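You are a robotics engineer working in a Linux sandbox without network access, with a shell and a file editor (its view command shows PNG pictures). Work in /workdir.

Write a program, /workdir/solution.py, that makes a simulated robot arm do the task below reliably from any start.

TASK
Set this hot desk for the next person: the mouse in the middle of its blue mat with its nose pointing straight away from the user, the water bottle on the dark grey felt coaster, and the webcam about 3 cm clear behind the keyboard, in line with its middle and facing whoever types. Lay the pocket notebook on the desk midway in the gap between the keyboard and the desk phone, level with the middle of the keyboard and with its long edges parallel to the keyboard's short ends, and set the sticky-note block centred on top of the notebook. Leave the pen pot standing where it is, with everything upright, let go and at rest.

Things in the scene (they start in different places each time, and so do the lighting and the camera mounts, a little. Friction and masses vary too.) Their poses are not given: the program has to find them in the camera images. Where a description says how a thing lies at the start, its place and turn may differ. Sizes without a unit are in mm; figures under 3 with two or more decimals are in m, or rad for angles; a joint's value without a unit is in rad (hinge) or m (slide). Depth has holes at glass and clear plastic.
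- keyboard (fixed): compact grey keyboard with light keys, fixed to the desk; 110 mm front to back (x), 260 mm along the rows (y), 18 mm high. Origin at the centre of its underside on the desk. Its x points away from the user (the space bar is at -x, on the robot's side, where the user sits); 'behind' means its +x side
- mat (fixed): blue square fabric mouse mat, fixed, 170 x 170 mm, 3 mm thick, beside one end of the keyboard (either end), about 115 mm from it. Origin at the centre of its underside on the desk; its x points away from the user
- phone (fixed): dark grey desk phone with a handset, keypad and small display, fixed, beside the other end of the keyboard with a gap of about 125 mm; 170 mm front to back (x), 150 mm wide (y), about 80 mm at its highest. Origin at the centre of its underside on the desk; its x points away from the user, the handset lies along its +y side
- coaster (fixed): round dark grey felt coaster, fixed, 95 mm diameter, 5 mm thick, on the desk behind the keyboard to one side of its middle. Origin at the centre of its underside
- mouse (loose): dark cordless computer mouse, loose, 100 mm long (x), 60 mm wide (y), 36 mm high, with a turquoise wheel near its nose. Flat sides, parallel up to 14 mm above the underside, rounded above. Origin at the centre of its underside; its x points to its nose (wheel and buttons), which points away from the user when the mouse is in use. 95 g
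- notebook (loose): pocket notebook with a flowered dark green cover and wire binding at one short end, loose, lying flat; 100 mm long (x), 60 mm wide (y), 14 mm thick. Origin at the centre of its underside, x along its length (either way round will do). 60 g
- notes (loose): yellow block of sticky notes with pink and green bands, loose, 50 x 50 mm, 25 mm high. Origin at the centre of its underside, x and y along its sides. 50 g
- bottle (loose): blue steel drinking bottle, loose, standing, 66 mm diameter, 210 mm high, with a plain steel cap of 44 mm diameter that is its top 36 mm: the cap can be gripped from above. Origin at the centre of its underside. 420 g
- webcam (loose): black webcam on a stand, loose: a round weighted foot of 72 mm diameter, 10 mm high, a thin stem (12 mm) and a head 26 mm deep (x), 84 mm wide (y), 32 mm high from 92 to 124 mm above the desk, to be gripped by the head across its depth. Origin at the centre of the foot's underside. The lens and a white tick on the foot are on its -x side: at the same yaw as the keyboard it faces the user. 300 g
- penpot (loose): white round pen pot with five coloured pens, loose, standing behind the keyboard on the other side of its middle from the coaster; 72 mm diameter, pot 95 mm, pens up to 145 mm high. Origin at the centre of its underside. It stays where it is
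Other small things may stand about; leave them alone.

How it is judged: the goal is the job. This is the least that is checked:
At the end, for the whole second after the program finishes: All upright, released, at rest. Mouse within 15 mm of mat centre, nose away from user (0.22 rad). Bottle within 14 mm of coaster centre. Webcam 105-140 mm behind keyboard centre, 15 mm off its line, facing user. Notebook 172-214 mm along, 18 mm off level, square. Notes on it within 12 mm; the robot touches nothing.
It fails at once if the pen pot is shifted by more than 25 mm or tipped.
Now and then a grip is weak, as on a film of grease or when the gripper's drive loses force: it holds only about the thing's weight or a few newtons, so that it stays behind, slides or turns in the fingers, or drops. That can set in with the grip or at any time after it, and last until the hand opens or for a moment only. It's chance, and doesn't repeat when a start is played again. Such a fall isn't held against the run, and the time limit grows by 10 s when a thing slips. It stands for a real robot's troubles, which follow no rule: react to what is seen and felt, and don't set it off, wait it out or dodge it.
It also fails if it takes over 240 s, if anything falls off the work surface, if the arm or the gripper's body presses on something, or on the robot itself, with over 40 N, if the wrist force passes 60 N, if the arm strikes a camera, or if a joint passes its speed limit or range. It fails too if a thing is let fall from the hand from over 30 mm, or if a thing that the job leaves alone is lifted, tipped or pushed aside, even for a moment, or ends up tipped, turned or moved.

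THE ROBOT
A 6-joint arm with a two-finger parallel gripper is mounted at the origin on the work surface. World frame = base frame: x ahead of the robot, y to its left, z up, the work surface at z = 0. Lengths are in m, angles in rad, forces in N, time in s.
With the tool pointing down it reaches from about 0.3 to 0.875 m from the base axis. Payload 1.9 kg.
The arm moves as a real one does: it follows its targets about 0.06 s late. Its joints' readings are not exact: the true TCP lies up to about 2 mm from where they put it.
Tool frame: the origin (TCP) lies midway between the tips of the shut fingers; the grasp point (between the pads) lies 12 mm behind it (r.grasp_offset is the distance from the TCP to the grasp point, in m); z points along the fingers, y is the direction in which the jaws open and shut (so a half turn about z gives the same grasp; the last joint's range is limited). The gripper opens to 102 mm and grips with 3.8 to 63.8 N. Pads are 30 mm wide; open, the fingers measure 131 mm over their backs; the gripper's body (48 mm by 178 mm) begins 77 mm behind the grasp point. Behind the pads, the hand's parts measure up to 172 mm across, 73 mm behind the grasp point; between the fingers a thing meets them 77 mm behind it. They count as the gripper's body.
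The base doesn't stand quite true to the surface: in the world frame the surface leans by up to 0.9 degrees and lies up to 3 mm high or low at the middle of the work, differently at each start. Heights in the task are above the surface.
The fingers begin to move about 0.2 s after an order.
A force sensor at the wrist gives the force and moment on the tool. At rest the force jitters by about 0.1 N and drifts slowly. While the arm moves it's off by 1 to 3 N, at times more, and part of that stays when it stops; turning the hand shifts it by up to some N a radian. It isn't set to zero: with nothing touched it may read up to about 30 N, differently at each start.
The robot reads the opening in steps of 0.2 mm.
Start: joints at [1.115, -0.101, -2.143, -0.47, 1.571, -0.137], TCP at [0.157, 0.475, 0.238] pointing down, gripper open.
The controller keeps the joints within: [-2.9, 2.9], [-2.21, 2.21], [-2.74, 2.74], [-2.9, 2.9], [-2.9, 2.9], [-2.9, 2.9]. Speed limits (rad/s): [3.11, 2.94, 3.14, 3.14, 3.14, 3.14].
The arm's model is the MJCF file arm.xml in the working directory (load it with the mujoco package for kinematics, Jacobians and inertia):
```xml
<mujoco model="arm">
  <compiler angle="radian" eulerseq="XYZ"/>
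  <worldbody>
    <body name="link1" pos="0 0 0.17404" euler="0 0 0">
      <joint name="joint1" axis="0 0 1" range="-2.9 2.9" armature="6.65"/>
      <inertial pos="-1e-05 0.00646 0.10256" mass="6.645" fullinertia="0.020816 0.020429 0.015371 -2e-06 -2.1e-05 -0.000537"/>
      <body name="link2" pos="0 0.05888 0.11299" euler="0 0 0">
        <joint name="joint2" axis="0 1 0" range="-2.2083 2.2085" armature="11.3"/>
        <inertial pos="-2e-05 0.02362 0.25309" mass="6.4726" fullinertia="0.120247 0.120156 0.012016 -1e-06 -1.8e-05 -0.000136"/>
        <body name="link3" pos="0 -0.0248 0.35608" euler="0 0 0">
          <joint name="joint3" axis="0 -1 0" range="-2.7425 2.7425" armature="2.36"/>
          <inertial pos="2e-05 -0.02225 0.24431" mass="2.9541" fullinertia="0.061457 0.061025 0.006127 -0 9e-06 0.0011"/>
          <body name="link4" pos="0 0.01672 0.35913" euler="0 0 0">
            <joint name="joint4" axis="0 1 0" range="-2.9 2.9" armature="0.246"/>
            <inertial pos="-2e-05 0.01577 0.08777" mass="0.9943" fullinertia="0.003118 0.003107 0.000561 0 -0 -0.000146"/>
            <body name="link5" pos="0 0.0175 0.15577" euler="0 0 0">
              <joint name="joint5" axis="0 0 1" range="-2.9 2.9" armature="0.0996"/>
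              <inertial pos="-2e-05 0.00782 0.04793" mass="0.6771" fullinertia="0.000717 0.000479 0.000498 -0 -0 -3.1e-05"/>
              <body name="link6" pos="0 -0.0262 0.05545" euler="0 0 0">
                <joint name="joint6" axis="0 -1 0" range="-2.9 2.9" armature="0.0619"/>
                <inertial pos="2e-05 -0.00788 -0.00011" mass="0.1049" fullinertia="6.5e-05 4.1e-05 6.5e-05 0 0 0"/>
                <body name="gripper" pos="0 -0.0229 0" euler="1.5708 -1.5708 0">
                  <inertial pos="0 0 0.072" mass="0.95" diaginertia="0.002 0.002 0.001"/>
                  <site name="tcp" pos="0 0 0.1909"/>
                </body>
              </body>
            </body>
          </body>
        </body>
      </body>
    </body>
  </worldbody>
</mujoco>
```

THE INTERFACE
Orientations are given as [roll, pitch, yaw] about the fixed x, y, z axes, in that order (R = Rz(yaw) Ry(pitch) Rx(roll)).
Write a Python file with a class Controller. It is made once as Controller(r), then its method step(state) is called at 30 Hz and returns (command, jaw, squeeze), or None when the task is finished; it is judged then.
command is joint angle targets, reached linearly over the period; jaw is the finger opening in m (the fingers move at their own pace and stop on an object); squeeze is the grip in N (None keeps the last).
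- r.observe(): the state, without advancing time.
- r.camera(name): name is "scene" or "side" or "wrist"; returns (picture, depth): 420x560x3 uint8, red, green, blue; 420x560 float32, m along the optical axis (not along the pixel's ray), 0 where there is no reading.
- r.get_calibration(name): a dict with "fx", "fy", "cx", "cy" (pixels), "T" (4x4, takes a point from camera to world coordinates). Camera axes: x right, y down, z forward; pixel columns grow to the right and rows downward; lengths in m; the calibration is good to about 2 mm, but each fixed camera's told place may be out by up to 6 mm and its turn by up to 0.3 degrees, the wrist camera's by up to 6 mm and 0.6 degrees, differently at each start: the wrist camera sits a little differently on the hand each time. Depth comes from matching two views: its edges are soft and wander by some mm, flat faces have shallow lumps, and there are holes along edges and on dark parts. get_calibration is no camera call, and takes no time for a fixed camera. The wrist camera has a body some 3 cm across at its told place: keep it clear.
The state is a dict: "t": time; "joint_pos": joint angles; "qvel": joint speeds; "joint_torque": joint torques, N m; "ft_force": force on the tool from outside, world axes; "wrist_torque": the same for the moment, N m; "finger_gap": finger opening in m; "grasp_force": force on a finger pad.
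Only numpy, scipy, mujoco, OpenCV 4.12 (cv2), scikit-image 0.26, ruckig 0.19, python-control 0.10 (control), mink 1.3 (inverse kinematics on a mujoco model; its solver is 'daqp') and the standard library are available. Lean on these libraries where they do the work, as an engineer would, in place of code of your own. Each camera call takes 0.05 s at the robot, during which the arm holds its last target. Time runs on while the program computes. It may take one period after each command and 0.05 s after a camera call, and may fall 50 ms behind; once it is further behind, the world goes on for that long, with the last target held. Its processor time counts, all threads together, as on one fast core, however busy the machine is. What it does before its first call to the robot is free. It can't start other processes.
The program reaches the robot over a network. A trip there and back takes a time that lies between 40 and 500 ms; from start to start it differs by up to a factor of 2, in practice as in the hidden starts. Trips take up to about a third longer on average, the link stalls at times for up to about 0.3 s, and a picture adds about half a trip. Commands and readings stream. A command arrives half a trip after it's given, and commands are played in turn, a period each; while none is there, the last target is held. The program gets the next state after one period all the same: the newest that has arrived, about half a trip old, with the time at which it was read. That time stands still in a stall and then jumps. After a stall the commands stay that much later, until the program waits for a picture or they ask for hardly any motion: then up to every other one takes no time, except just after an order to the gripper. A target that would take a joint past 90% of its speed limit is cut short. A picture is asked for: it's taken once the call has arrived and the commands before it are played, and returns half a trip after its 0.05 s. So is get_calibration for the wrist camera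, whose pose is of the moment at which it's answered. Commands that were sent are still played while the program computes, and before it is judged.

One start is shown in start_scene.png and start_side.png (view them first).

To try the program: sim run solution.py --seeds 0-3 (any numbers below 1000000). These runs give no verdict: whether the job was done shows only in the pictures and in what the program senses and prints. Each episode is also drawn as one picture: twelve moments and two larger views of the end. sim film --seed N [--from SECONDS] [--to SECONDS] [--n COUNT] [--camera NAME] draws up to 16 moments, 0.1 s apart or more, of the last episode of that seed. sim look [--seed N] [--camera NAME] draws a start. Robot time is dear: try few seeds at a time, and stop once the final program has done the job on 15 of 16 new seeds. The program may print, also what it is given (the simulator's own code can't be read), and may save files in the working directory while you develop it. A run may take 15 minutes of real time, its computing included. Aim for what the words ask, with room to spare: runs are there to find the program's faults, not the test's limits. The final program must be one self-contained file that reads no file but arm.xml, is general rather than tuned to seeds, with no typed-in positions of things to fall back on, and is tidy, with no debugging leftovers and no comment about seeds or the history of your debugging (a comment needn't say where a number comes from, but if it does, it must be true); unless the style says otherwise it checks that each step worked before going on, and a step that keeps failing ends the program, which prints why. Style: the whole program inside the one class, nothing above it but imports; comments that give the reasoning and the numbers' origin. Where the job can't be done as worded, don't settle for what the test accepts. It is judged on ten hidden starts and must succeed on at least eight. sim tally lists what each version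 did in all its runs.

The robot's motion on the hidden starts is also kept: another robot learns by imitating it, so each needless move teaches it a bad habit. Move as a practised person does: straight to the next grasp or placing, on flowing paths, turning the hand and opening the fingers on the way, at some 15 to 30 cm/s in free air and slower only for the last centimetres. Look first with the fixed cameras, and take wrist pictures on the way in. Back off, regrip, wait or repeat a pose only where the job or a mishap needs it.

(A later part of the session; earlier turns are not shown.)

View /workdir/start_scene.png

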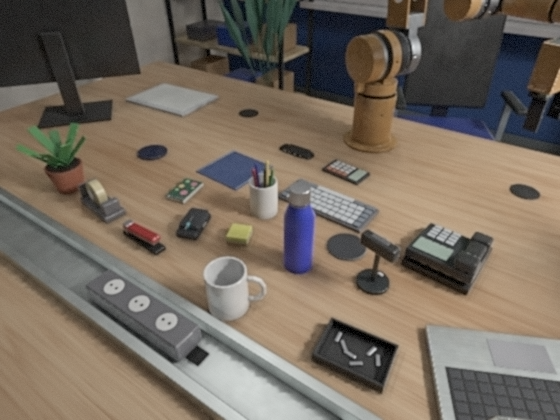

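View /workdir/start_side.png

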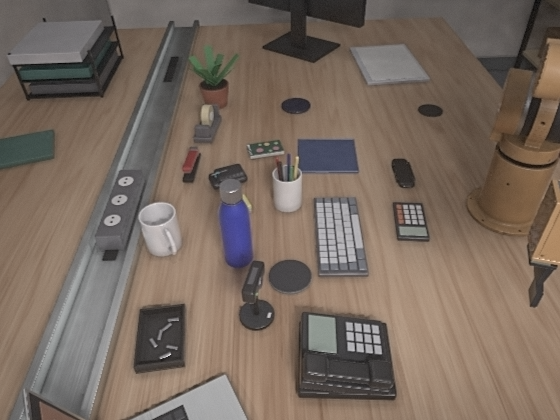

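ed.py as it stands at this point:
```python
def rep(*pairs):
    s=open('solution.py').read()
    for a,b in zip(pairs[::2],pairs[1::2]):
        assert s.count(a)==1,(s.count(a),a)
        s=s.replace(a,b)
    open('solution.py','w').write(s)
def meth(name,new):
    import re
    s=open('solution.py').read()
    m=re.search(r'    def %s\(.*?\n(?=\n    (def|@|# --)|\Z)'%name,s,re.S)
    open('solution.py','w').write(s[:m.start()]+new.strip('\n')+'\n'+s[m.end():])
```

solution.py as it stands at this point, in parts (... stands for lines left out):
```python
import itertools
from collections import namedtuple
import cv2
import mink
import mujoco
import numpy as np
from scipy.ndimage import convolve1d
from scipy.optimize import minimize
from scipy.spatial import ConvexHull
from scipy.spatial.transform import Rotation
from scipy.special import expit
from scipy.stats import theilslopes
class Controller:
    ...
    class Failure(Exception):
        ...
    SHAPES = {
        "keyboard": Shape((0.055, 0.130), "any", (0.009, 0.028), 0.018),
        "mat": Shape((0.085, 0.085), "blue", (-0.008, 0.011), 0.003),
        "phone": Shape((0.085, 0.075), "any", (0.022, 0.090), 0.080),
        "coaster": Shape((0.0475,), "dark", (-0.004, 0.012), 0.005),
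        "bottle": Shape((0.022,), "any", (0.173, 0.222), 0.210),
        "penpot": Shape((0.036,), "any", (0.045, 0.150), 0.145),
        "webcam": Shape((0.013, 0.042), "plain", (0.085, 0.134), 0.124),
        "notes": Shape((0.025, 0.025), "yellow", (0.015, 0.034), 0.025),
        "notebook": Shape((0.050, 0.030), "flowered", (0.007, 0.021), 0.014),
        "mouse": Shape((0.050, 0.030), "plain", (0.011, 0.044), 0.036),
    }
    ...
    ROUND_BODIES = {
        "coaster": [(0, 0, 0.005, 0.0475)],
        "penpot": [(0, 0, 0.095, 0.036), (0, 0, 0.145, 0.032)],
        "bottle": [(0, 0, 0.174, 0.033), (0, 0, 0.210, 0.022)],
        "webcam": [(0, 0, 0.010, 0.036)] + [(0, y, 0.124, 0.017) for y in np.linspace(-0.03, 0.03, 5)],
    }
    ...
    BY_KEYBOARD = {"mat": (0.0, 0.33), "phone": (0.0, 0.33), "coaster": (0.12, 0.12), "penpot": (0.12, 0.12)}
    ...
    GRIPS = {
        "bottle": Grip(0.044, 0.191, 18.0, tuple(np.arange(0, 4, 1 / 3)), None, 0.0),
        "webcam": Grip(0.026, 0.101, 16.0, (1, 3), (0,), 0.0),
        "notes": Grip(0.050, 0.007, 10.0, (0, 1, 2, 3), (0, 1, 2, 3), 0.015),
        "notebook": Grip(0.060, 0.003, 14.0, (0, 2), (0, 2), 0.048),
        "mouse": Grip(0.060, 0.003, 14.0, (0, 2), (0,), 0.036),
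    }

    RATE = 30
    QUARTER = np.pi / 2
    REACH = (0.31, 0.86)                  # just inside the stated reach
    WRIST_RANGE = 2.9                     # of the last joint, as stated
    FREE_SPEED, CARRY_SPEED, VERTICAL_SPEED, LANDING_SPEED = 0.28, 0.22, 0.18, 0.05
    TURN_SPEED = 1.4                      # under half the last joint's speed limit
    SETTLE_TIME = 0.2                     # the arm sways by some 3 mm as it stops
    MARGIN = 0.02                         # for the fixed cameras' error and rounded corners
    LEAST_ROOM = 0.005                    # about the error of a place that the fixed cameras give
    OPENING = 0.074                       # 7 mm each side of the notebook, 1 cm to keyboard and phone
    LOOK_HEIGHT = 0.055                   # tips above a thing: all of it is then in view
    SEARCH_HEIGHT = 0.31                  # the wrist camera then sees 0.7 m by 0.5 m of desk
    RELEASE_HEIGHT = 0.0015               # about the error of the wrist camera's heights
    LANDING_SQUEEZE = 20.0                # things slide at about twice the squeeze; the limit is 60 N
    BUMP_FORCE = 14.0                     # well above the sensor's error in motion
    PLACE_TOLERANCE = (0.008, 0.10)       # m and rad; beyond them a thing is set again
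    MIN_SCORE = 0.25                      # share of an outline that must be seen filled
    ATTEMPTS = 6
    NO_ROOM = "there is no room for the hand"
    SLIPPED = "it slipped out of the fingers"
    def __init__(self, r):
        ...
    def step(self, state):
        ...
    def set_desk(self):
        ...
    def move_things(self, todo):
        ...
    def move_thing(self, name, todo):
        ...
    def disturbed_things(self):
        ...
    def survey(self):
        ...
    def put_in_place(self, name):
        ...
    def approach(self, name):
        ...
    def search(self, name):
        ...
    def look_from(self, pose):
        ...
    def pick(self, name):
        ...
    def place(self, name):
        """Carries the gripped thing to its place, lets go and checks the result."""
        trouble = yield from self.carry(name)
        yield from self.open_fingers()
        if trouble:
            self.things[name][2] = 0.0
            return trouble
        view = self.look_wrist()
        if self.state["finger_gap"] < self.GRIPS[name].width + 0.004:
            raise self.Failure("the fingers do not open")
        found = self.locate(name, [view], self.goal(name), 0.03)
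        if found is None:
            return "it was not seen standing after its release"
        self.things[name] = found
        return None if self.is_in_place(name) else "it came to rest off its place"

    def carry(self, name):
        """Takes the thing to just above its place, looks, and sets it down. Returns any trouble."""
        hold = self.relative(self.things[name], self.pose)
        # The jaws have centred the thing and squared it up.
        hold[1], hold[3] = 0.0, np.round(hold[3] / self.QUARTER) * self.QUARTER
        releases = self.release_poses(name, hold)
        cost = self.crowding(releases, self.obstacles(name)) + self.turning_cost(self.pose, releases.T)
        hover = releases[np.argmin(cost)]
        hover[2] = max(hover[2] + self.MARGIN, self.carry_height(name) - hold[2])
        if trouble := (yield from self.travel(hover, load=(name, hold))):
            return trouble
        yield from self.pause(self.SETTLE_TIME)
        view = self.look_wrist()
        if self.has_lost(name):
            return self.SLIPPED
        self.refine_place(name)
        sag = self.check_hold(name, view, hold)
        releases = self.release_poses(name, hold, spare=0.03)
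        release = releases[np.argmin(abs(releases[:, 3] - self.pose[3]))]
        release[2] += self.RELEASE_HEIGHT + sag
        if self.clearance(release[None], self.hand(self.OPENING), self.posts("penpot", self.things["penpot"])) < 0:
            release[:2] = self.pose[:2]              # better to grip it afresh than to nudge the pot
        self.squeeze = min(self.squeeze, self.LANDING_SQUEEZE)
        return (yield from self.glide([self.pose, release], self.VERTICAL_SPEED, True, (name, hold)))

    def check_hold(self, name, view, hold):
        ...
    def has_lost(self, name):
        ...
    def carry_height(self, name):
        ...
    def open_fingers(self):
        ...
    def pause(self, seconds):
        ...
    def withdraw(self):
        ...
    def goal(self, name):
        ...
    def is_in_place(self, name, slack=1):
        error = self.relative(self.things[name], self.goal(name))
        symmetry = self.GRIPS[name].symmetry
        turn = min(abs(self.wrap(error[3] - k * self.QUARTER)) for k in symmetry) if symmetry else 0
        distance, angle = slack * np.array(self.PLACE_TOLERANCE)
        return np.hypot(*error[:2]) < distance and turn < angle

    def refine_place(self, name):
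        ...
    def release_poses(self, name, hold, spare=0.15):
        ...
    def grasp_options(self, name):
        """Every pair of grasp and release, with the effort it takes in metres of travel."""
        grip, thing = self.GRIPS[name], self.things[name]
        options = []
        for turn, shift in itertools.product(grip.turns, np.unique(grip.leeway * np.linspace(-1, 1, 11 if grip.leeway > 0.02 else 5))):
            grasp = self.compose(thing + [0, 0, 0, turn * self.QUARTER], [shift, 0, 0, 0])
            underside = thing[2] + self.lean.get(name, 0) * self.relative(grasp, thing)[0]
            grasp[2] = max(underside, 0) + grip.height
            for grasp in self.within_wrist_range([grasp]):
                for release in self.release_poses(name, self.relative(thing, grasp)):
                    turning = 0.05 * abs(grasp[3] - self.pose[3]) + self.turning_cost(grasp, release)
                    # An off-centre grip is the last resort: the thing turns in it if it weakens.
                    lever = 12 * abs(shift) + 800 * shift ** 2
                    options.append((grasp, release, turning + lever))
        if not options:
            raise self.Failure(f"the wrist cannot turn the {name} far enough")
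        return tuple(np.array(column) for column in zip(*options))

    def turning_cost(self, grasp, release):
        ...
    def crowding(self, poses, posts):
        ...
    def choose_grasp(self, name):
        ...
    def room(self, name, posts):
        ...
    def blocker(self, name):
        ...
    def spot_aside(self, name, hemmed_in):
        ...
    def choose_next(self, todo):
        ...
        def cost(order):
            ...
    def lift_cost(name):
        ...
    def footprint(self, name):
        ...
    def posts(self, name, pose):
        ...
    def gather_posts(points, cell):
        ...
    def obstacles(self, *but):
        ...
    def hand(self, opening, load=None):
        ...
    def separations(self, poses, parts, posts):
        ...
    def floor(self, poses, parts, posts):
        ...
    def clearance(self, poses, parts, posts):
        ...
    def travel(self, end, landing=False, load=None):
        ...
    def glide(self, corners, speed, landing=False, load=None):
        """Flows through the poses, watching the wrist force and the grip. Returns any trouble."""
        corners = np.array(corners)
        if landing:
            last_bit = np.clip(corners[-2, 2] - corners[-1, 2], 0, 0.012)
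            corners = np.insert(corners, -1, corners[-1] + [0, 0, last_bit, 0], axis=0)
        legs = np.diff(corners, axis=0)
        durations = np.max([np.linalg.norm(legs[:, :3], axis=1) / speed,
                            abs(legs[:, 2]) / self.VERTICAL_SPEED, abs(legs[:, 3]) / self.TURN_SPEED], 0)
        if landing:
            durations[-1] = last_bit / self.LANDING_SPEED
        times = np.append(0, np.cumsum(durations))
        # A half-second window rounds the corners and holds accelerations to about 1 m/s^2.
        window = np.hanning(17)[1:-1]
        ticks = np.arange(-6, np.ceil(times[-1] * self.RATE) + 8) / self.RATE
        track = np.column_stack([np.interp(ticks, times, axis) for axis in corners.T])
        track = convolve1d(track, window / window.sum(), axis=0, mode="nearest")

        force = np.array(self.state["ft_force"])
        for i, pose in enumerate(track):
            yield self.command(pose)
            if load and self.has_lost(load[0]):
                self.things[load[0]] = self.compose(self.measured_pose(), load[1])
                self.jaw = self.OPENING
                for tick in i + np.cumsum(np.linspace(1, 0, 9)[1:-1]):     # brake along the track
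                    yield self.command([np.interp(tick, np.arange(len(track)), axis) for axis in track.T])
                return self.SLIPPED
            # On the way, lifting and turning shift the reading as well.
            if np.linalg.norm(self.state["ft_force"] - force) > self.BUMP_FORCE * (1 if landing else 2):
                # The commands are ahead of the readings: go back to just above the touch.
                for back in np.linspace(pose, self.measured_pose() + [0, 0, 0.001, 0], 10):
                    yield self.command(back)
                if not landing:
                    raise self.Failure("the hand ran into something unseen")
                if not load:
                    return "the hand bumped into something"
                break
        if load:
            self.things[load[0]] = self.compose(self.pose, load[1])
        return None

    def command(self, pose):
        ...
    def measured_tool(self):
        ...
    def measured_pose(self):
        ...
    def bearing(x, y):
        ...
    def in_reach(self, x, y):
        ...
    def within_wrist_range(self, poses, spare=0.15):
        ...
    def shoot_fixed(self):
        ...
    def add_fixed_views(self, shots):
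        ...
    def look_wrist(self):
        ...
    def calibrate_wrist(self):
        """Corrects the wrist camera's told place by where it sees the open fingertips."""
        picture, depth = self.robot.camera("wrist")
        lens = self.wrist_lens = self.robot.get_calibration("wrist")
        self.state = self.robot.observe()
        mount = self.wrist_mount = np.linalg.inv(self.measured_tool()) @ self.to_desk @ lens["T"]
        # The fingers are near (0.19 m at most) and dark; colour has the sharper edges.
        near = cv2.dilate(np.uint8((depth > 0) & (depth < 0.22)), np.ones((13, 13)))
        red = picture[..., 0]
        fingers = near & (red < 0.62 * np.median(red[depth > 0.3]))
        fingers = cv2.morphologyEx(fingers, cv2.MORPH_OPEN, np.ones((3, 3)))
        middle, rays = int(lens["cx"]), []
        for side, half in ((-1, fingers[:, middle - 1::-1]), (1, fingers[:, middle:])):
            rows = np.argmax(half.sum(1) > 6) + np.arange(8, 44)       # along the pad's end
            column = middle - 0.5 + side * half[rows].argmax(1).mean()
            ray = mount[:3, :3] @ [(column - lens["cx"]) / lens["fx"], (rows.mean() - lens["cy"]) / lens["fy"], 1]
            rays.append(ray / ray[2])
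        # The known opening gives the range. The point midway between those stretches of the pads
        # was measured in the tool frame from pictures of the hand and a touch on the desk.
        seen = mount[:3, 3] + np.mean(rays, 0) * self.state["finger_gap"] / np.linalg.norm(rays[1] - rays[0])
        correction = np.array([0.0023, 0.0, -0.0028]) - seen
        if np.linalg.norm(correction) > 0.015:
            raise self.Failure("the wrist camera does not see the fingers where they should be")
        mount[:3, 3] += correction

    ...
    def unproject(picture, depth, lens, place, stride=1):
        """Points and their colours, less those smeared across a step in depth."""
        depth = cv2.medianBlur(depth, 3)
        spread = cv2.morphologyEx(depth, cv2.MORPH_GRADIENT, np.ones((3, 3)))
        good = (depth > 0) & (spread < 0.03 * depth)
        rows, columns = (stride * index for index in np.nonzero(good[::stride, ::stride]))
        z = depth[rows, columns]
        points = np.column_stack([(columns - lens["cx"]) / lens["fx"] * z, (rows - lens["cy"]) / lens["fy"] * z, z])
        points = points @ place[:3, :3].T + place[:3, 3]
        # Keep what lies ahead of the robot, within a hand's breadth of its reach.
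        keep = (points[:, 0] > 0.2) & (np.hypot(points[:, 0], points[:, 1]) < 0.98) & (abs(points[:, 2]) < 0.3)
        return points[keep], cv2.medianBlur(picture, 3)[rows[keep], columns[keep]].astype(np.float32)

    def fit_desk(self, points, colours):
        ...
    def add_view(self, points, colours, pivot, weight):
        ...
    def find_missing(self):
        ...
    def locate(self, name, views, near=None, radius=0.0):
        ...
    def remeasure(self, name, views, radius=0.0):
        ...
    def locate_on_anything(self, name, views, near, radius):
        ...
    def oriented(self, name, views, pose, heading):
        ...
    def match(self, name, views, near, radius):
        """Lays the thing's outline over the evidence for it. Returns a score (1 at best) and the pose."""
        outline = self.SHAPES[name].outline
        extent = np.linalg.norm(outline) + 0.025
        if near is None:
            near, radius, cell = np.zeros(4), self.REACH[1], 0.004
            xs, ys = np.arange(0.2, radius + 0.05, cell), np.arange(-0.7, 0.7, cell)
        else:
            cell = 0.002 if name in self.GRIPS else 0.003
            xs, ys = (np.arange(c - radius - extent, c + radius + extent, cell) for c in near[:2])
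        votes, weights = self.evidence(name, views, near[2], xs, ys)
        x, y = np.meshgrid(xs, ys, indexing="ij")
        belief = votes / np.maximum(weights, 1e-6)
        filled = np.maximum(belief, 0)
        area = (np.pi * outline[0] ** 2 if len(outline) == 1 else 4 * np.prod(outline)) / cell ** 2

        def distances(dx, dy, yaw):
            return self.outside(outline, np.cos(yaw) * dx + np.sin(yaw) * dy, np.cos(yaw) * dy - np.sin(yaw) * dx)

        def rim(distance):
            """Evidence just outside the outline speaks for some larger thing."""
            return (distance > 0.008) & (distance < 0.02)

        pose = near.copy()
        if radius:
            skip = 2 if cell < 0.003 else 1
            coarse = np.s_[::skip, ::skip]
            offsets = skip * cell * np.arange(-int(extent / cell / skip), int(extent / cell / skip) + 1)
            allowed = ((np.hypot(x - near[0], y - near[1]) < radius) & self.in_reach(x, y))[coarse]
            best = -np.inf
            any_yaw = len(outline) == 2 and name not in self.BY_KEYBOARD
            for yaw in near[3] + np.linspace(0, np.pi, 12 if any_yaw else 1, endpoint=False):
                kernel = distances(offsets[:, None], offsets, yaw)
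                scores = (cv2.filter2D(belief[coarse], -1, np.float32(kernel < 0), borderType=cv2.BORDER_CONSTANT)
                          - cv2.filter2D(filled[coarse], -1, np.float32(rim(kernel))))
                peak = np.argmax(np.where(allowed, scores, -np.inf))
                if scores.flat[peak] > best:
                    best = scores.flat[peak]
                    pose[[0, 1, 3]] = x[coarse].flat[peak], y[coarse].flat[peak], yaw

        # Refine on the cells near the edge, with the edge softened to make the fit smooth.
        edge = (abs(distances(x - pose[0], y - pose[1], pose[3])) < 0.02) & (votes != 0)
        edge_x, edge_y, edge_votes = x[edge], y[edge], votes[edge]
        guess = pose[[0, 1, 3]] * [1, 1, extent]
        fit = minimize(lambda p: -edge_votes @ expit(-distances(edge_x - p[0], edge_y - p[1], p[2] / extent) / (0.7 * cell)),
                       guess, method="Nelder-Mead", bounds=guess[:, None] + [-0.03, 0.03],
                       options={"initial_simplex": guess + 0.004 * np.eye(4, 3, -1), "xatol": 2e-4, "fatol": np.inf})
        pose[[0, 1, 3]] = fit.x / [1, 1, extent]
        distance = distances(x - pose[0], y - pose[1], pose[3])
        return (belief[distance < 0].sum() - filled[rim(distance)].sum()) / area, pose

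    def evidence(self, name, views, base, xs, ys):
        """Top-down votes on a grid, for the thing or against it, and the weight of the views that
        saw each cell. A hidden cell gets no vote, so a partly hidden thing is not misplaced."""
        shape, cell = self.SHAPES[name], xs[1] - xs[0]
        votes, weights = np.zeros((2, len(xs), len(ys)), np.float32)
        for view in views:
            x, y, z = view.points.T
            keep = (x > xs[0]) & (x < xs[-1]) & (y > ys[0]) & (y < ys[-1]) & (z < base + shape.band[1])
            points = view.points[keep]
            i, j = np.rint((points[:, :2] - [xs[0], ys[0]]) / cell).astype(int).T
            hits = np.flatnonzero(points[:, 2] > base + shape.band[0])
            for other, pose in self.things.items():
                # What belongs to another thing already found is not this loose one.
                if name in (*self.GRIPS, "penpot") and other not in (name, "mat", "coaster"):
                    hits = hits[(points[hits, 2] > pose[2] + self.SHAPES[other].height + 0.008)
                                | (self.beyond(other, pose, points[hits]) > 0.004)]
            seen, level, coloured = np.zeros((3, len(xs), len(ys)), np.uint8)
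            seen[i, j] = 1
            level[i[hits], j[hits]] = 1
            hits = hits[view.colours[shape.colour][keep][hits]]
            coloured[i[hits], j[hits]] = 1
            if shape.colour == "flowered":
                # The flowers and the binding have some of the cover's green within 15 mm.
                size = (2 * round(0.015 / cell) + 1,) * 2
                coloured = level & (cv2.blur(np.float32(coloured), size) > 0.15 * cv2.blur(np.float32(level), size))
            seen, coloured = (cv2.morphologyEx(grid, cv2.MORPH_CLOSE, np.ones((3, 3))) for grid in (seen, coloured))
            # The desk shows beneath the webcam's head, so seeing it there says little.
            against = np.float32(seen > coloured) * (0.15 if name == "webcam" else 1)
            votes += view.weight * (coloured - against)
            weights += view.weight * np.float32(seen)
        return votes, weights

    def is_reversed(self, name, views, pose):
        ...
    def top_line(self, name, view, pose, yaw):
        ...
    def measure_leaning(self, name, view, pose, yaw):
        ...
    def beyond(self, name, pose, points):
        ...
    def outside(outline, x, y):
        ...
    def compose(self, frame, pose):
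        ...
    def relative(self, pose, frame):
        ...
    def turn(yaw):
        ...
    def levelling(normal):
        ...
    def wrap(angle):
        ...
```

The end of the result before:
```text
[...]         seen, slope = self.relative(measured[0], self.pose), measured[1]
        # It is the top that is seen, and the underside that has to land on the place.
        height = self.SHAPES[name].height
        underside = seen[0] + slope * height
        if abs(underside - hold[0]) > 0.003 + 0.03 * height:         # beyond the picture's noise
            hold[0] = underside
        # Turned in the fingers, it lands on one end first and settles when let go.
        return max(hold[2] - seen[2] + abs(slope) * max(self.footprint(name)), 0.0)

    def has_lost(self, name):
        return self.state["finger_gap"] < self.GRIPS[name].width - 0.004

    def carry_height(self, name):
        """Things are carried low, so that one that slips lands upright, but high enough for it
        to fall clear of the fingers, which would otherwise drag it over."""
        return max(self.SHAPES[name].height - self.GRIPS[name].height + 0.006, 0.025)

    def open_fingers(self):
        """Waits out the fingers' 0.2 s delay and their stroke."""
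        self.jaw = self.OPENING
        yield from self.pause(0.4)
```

```bash
cd /workdir; python - <<'E'
from ed import rep
rep('0.28, 0.22, 0.18, 0.05','0.28, 0.22, 0.18, 0.03',
'''    FREE_SPEED,''','''    # A practised person's pace, slowed for the last centimetre so that the arm does not overshoot.
    FREE_SPEED,''',
'corners[-1, 2], 0, 0.012)','corners[-1, 2], 0, 0.01)',
'''        if self.state["finger_gap"] < self.GRIPS[name].width + 0.004:
            raise''','''        for _ in range(self.RATE):                   # a stalled link may still show the old gap
            if self.state["finger_gap"] > self.GRIPS[name].width + 0.004:
                break
            yield
        else:
            raise''',
'''        return np.hypot(*error[:2]) < distance''','''        return np.linalg.norm(error[:3]) < distance''',
'''        if self.clearance(release[None], self.hand(self.OPENING), self.posts("penpot", self.things["penpot"])) < 0:
''','''        pot = self.posts("penpot", self.things["penpot"])
        if self.clearance(release[None], self.hand(self.OPENING), pot)[0] < 0:
''',
'''        for turn, shift in itertools.product(grip.turns, np.unique(grip.leeway * np.linspace(-1, 1, 11 if grip.leeway > 0.02 else 5))):
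''','''        shifts = np.unique(grip.leeway * np.linspace(-1, 1, 11 if grip.leeway > 0.02 else 5))
        for turn, shift in itertools.product(grip.turns, shifts):
''',
'''            ray = mount[:3, :3] @ [(column - lens["cx"]) / lens["fx"], (rows''','''            ray = mount[:3, :3] @ [(column - lens["cx"]) / lens["fx"],
                                   (rows''',
'''        fit = minimize(lambda p: -edge_votes @ expit(-distances(edge_x - p[0], edge_y - p[1], p[2] / extent) / (0.7 * cell)),
                       guess, method''','''
        def misfit(p):
            return -edge_votes @ expit(-distances(edge_x - p[0], edge_y - p[1], p[2] / extent) / (0.7 * cell))

        simplex = guess + 0.004 * np.eye(4, 3, -1)
        fit = minimize(misfit, guess, method''',
'"initial_simplex": guess + 0.004 * np.eye(4, 3, -1)','"initial_simplex": simplex',
'''                coloured = level & (cv2.blur(np.float32(coloured), size) > 0.15 * cv2.blur(np.float32(level), size))
''','''                green, everything = (cv2.blur(np.float32(grid), size) for grid in (coloured, level))
                coloured = level & (green > 0.15 * everything)
''',
'np.ones((3, 3))) for grid in (seen, coloured))','np.ones((3, 3)))\n                              for grid in (seen, coloured))')
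E
sim run solution.py --seeds 200-207 | tee f1.txt | grep -v drawn
```

```text
seed 200: ran (59.46 s, 0.62 s of it while the program computed)
  peaks (forces smoothed over 0.04 s; joint_speed as a share of its limit): {'wrist_N': 6.82, 'joint_speed': 0.34}
  printed:
    The desk is set.
seed 201: ran (57.32 s, 0.75 s of it while the program computed)
  peaks (forces smoothed over 0.04 s; joint_speed as a share of its limit): {'wrist_N': 4.37, 'joint_speed': 0.37}
  printed:
    The desk is set.
seed 202: ran (59.52 s, 0.69 s of it while the program computed)
  peaks (forces smoothed over 0.04 s; joint_speed as a share of its limit): {'wrist_N': 5.82, 'joint_speed': 0.44}
  printed:
    The desk is set.
seed 203: ran (58.1 s, 0.75 s of it while the program computed)
  peaks (forces smoothed over 0.04 s; joint_speed as a share of its limit): {'wrist_N': 6.49, 'joint_speed': 0.48}
  printed:
    The desk is set.
seed 204: ran (56.85 s, 0.69 s of it while the program computed)
  peaks (forces smoothed over 0.04 s; joint_speed as a share of its limit): {'wrist_N': 6.36, 'joint_speed': 0.45}
  printed:
    The desk is set.
seed 205: ran (52.31 s, 0.72 s of it while the program computed)
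  peaks (forces smoothed over 0.04 s; joint_speed as a share of its limit): {'wrist_N': 6.96, 'joint_speed': 0.48}
  printed:
    The desk is set.
seed 206: ran (60.21 s, 0.74 s of it while the program computed)
  peaks (forces smoothed over 0.04 s; joint_speed as a share of its limit): {'wrist_N': 6.27, 'joint_speed': 0.41}
  printed:
    The desk is set.
seed 207: ran (59.43 s, 0.75 s of it while the program computed)
  peaks (forces smoothed over 0.04 s; joint_speed as a share of its limit): {'wrist_N': 6.15, 'joint_speed': 0.52}
  printed:
    The desk is set.
8 run
```

```bash
cd /workdir; sim run solution.py --seeds 208-215 | tee f2.txt | grep -v -E "drawn|printed"; cat > m.py <<'E'
import re,cv2,numpy as np
for k in(1,2):
    I=[]
    for f in re.findall(r'picture: (\S+)',open(f'f{k}.txt').read()):
        im=cv2.imread(f);a=np.vstack([im[:225,:300],im[450:675,900:]]);b=im[675:1125,600:]
        I.append(cv2.putText(np.hstack([a,b]),f[-7:-4],(310,440),0,1,(0,255,255),2))
    cv2.imwrite(f'pics/end{k}.png',np.vstack([np.hstack(I[j:j+2]) for j in range(0,8,2)]))
E
python m.py
```

View /workdir/pics/end1.png

View /workdir/pics/end2.png

```text
seed 208: ran (56.26 s, 0.78 s of it while the program computed)
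  peaks (forces smoothed over 0.04 s; joint_speed as a share of its limit): {'wrist_N': 4.92, 'joint_speed': 0.45}
    The desk is set.
seed 209: ran (55.1 s, 0.75 s of it while the program computed)
  peaks (forces smoothed over 0.04 s; joint_speed as a share of its limit): {'wrist_N': 5.92, 'joint_speed': 0.38}
    The desk is set.
seed 210: ran (55.37 s, 0.79 s of it while the program computed)
  peaks (forces smoothed over 0.04 s; joint_speed as a share of its limit): {'wrist_N': 4.48, 'joint_speed': 0.45}
    The desk is set.
seed 211: ran (51.81 s, 0.69 s of it while the program computed)
  peaks (forces smoothed over 0.04 s; joint_speed as a share of its limit): {'wrist_N': 5.08, 'joint_speed': 0.39}
    webcam: it slipped out of the fingers
    The desk is set.
seed 212: ran (58.52 s, 0.77 s of it while the program computed)
  peaks (forces smoothed over 0.04 s; joint_speed as a share of its limit): {'wrist_N': 4.6, 'joint_speed': 0.49}
    mouse: it slipped out of the fingers
    The desk is set.
seed 213: ran (54.72 s, 0.6 s of it while the program computed)
  peaks (forces smoothed over 0.04 s; joint_speed as a share of its limit): {'wrist_N': 4.66, 'joint_speed': 0.42}
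    The desk is set.
seed 214: ran (58.93 s, 0.68 s of it while the program computed)
  peaks (forces smoothed over 0.04 s; joint_speed as a share of its limit): {'wrist_N': 4.98, 'joint_speed': 0.45}
    The desk is set.
seed 215: ran (52.38 s, 0.57 s of it while the program computed)
  peaks (forces smoothed over 0.04 s; joint_speed as a share of its limit): {'wrist_N': 6.34, 'joint_speed': 0.54}
    The desk is set.
8 run
```

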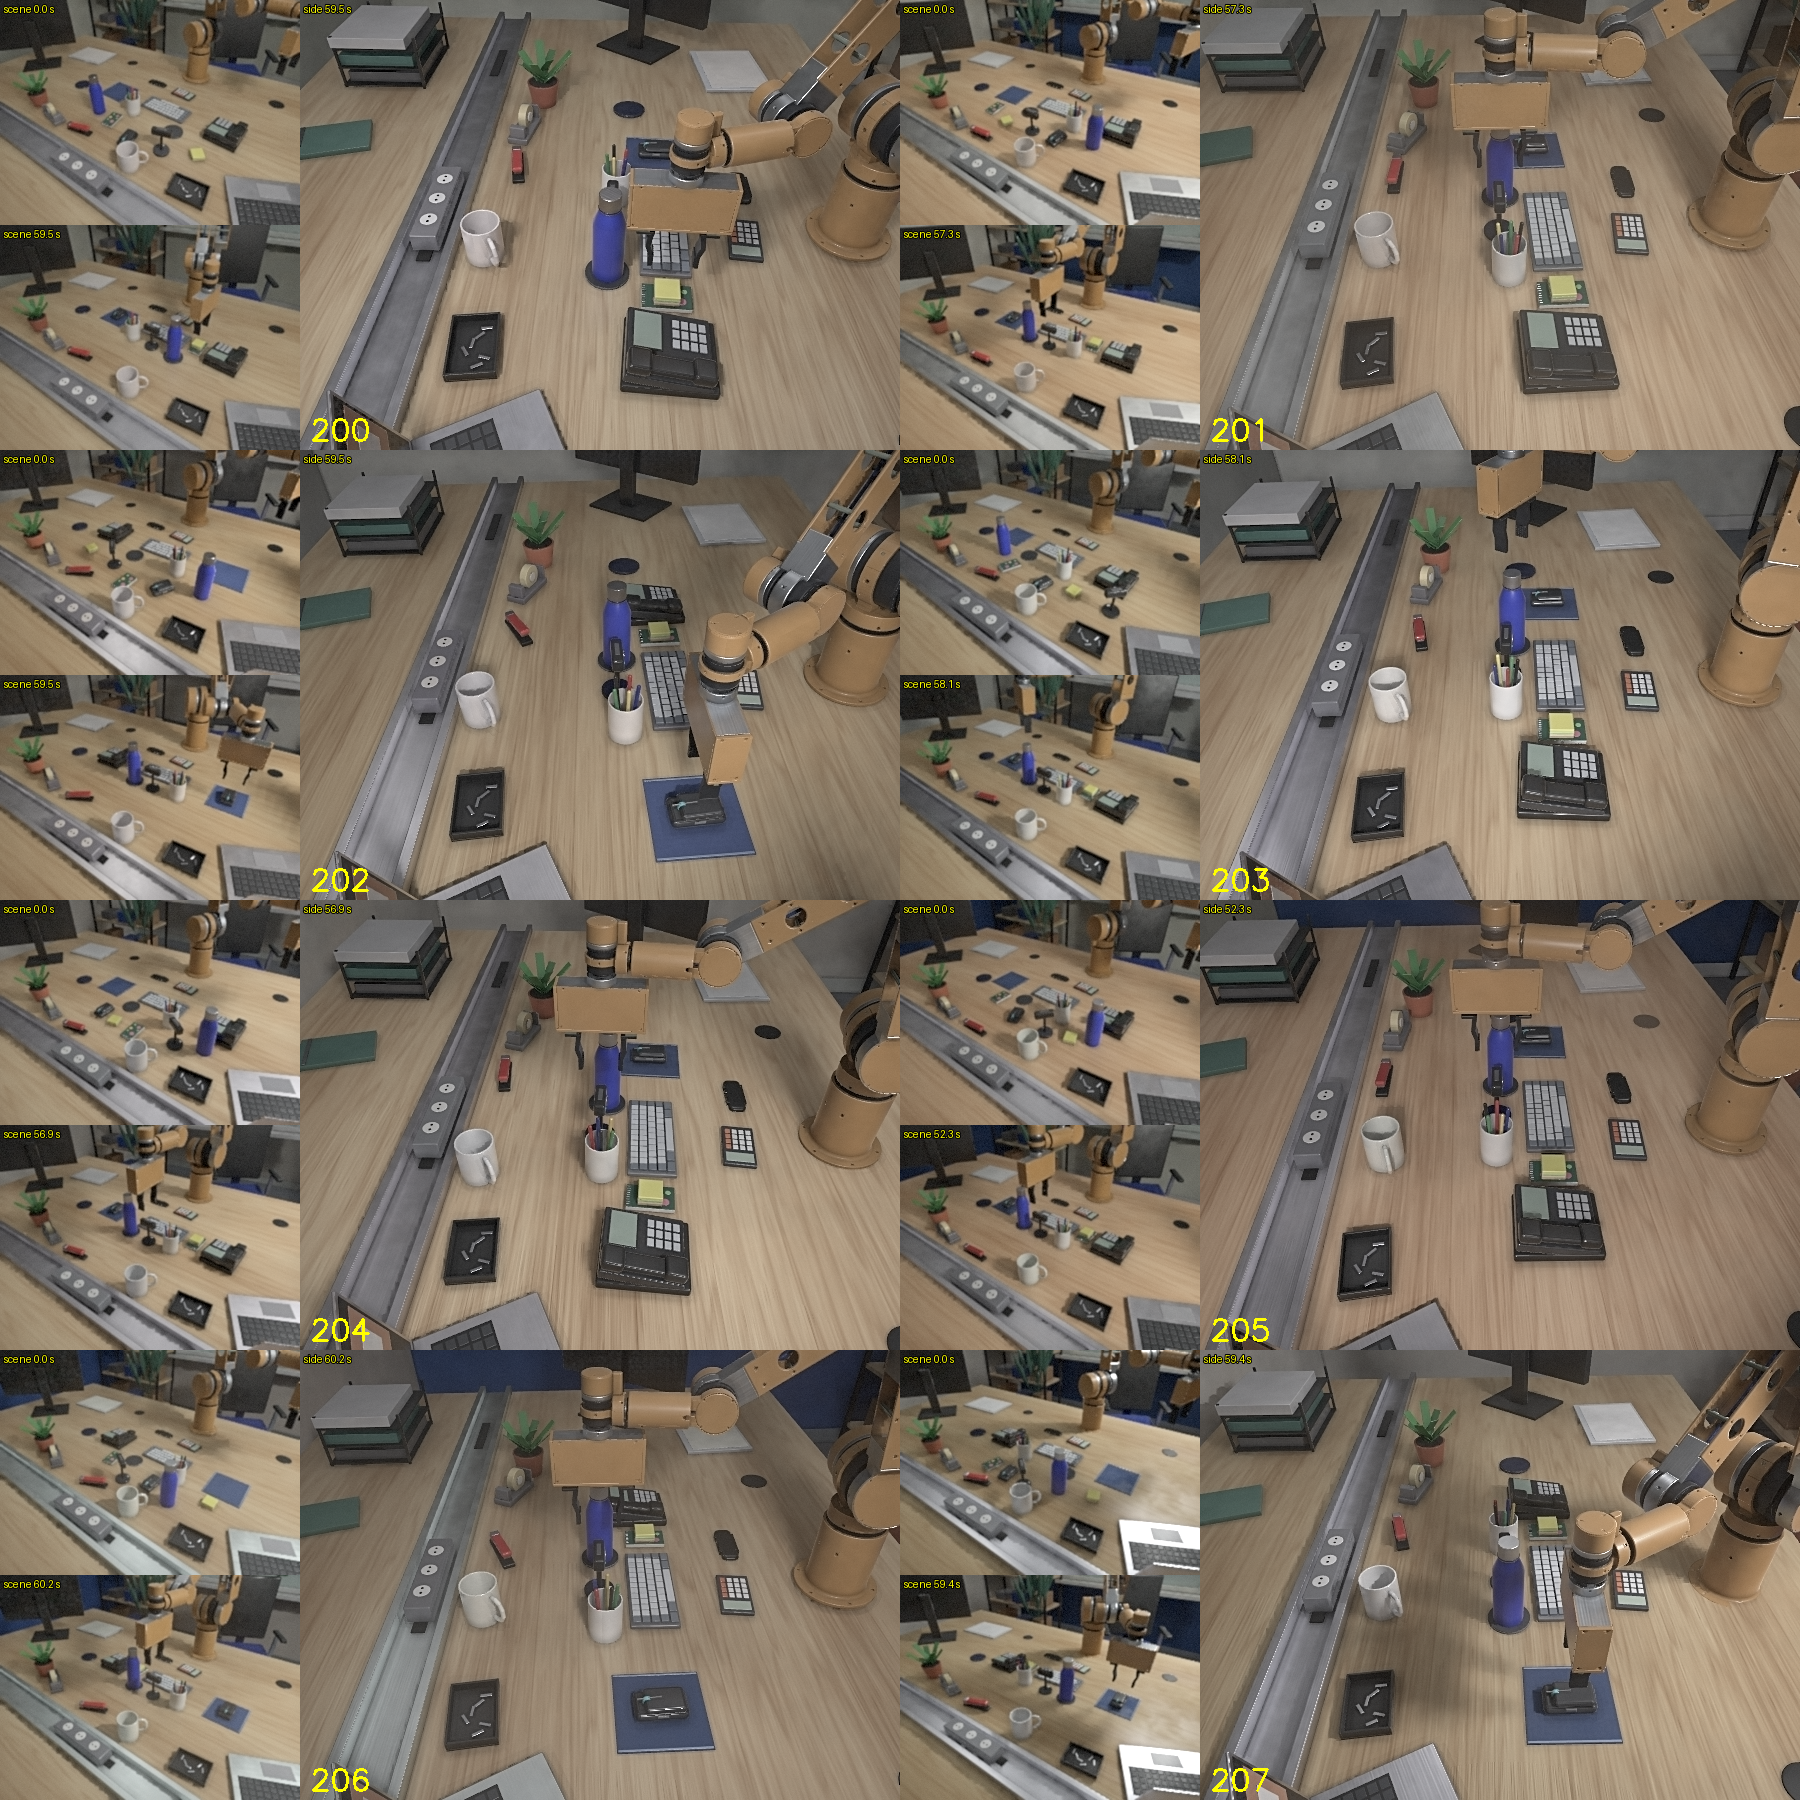

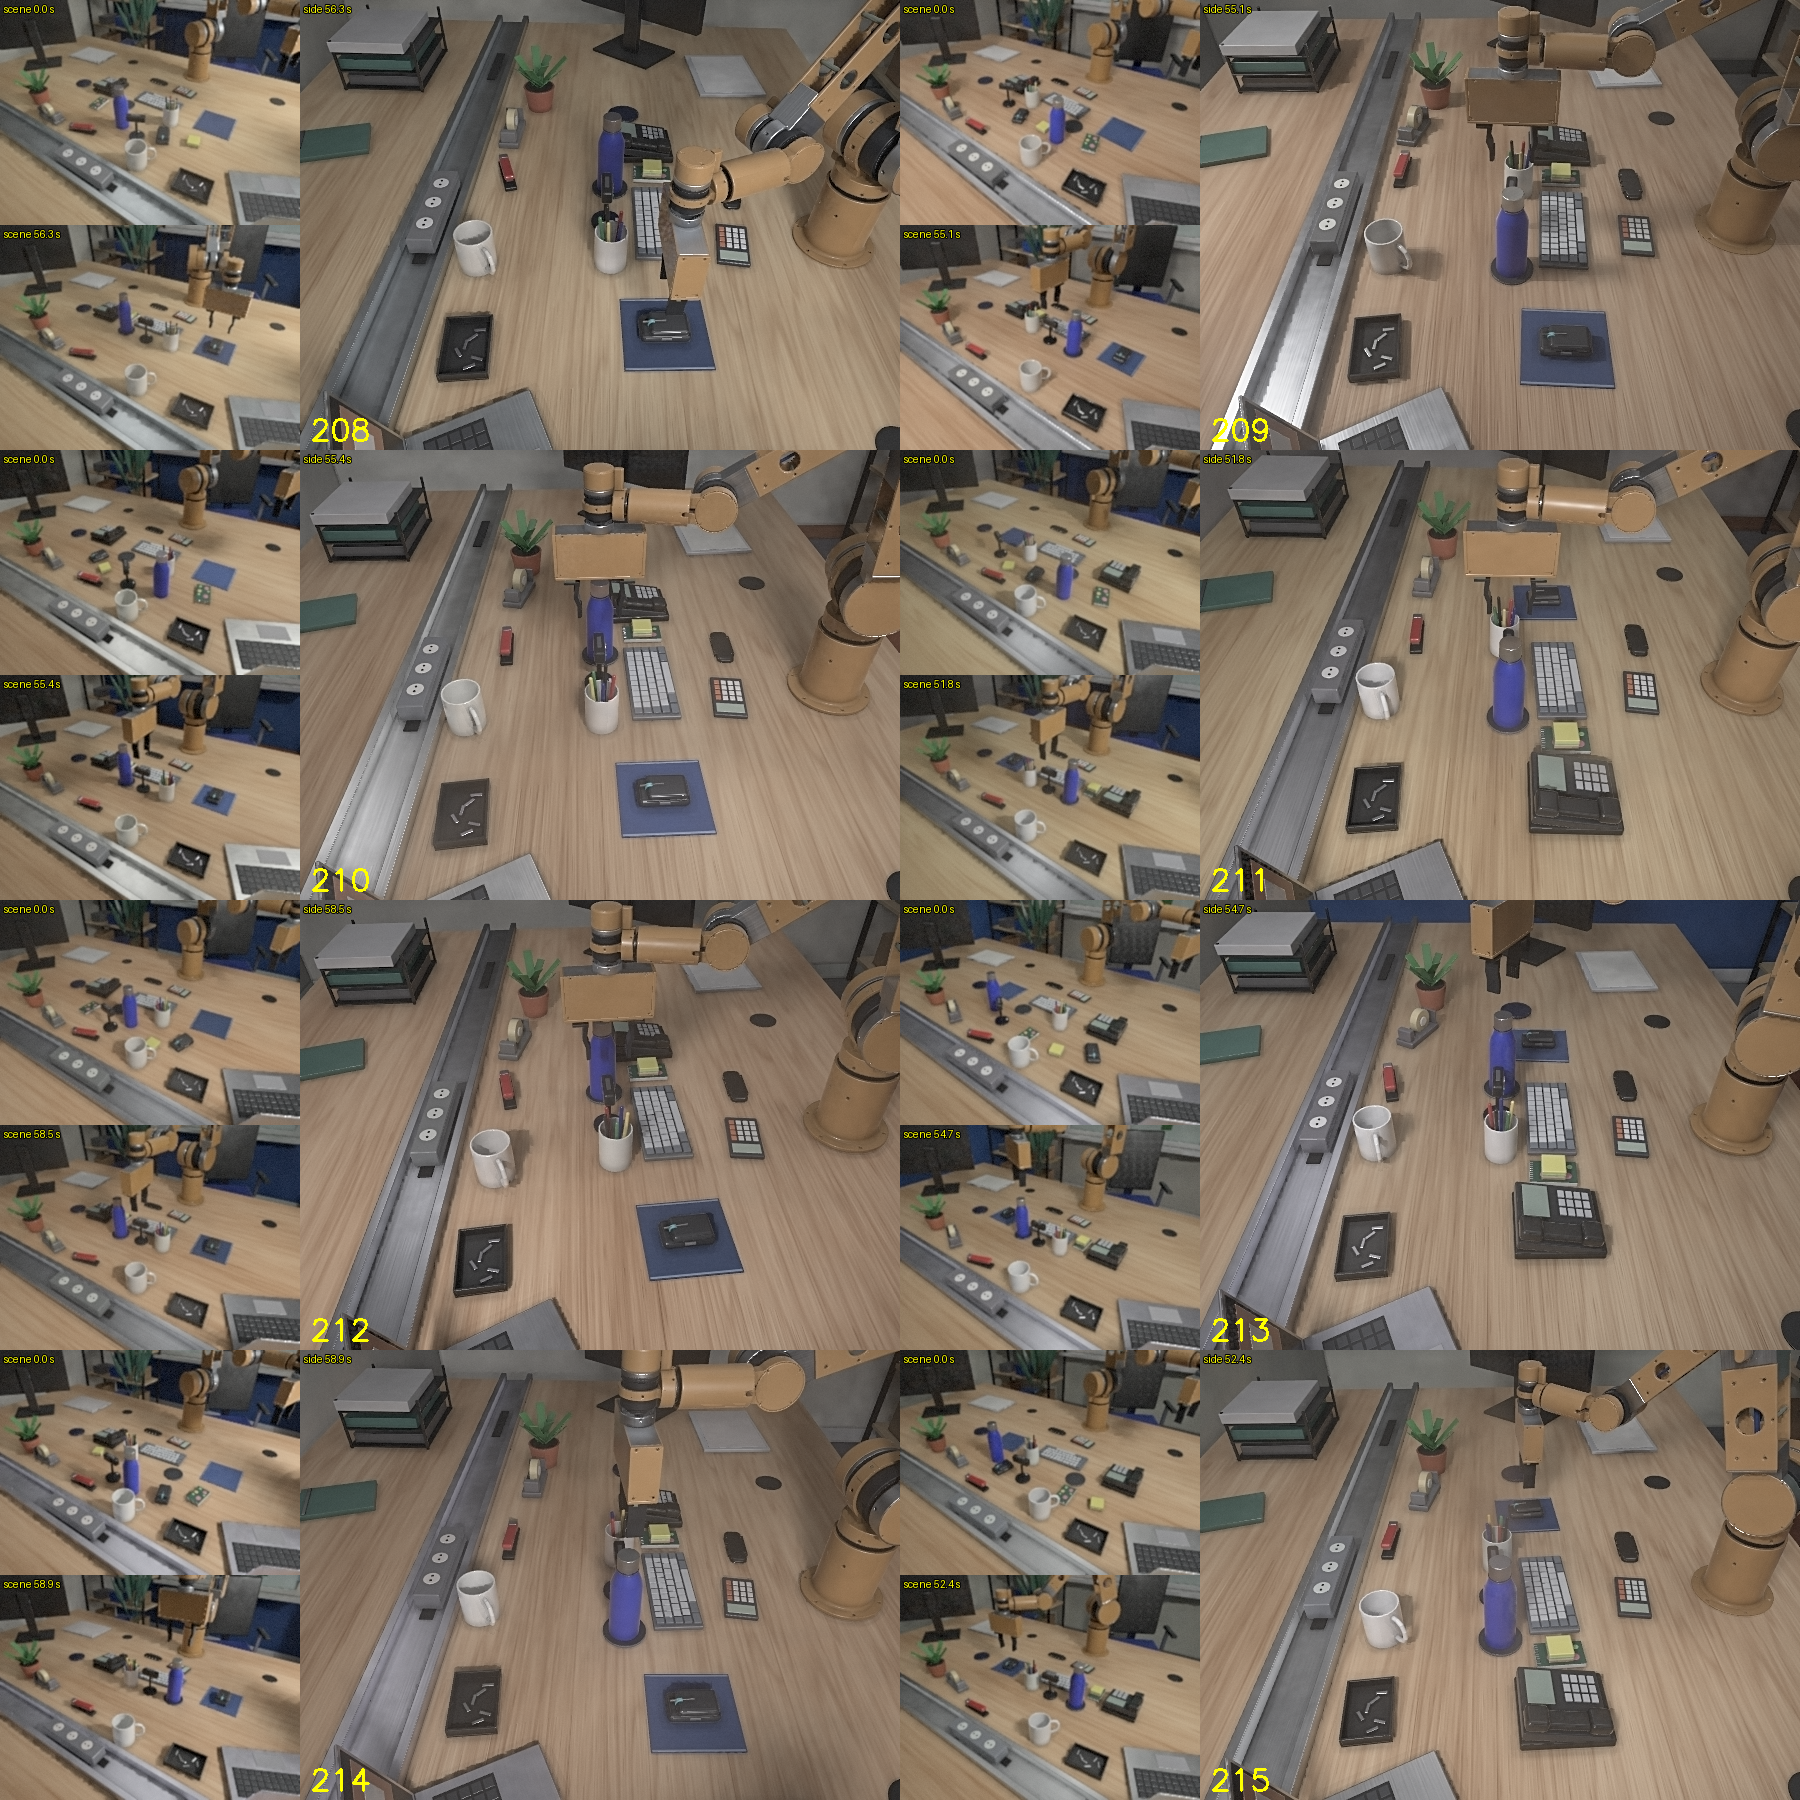

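```bash
cd /workdir; mkdir -p dev; for f in *.py *.sh *.txt; do [ $f = solution.py ] || mv $f dev/; done; rm -rf data __pycache__; ls; grep -n -i -E "seed|pickle|open\(|print\(" solution.py; sim tally | tail -30
```

```text
arm.xml
dev
pics
solution.py
start_scene.png
start_side.png
130:            print(f"Stopped: {why}")
141:        print("The desk is set.")
167:            print(f"{name}: {trouble}")
337:        return max(hold[2] - seen[2] + abs(slope) * max(self.footprint(name)), 0.0)
458:        size = np.linalg.norm(self.footprint(name))
512:    def footprint(self, name):
553:            parts.append(((hold[0], 0), self.footprint(name), hold[2], "tool"))
1001:        return self.outside(self.footprint(name), *((points[:, :2] - pose[:2]) @ self.turn(pose[3])).T)
version 1, cap.py: 12 runs, on seeds 0-11; peak wrist force 0 N, highest fall 0 mm, largest shift of a thing to be left alone 0 mm
version 2, probe.py: 1 runs, on seeds 4; peak wrist force 56 N, highest fall 0 mm, largest shift of a thing to be left alone 0 mm
version 3, dev.py: 2 runs, on seeds 1-2; peak wrist force 6 N, highest fall 2 mm, largest shift of a thing to be left alone 0 mm
version 4, dev.py: 1 runs, on seeds 1; peak wrist force 6 N, highest fall 0 mm, largest shift of a thing to be left alone 0 mm
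version 5, cap.py: 36 runs, on seeds 12-47; peak wrist force 0 N, highest fall 0 mm, largest shift of a thing to be left alone 0 mm
version 6, dev.py: 4 runs, on seeds 7,19,30,36; peak wrist force 7 N, highest fall 0 mm, largest shift of a thing to be left alone 0 mm
version 7, dev.py: 4 runs, on seeds 10,19,22,24; peak wrist force 7 N, highest fall 1 mm, largest shift of a thing to be left alone 0 mm
version 8, dev.py: 4 runs, on seeds 40-43; peak wrist force 12 N, highest fall 90 mm, largest shift of a thing to be left alone 2 mm
version 9, dev.py: 4 runs, on seeds 41-44; peak wrist force 52 N, highest fall 38 mm, largest shift of a thing to be left alone 0 mm
version 10, dev.py: 8 runs, on seeds 100-107; peak wrist force 18 N, highest fall 0 mm, largest shift of a thing to be left alone 0 mm
version 11, solution.py as it stands: 16 runs, on seeds 200-215; peak wrist force 7 N, highest fall 8 mm, largest shift of a thing to be left alone 0 mm
```

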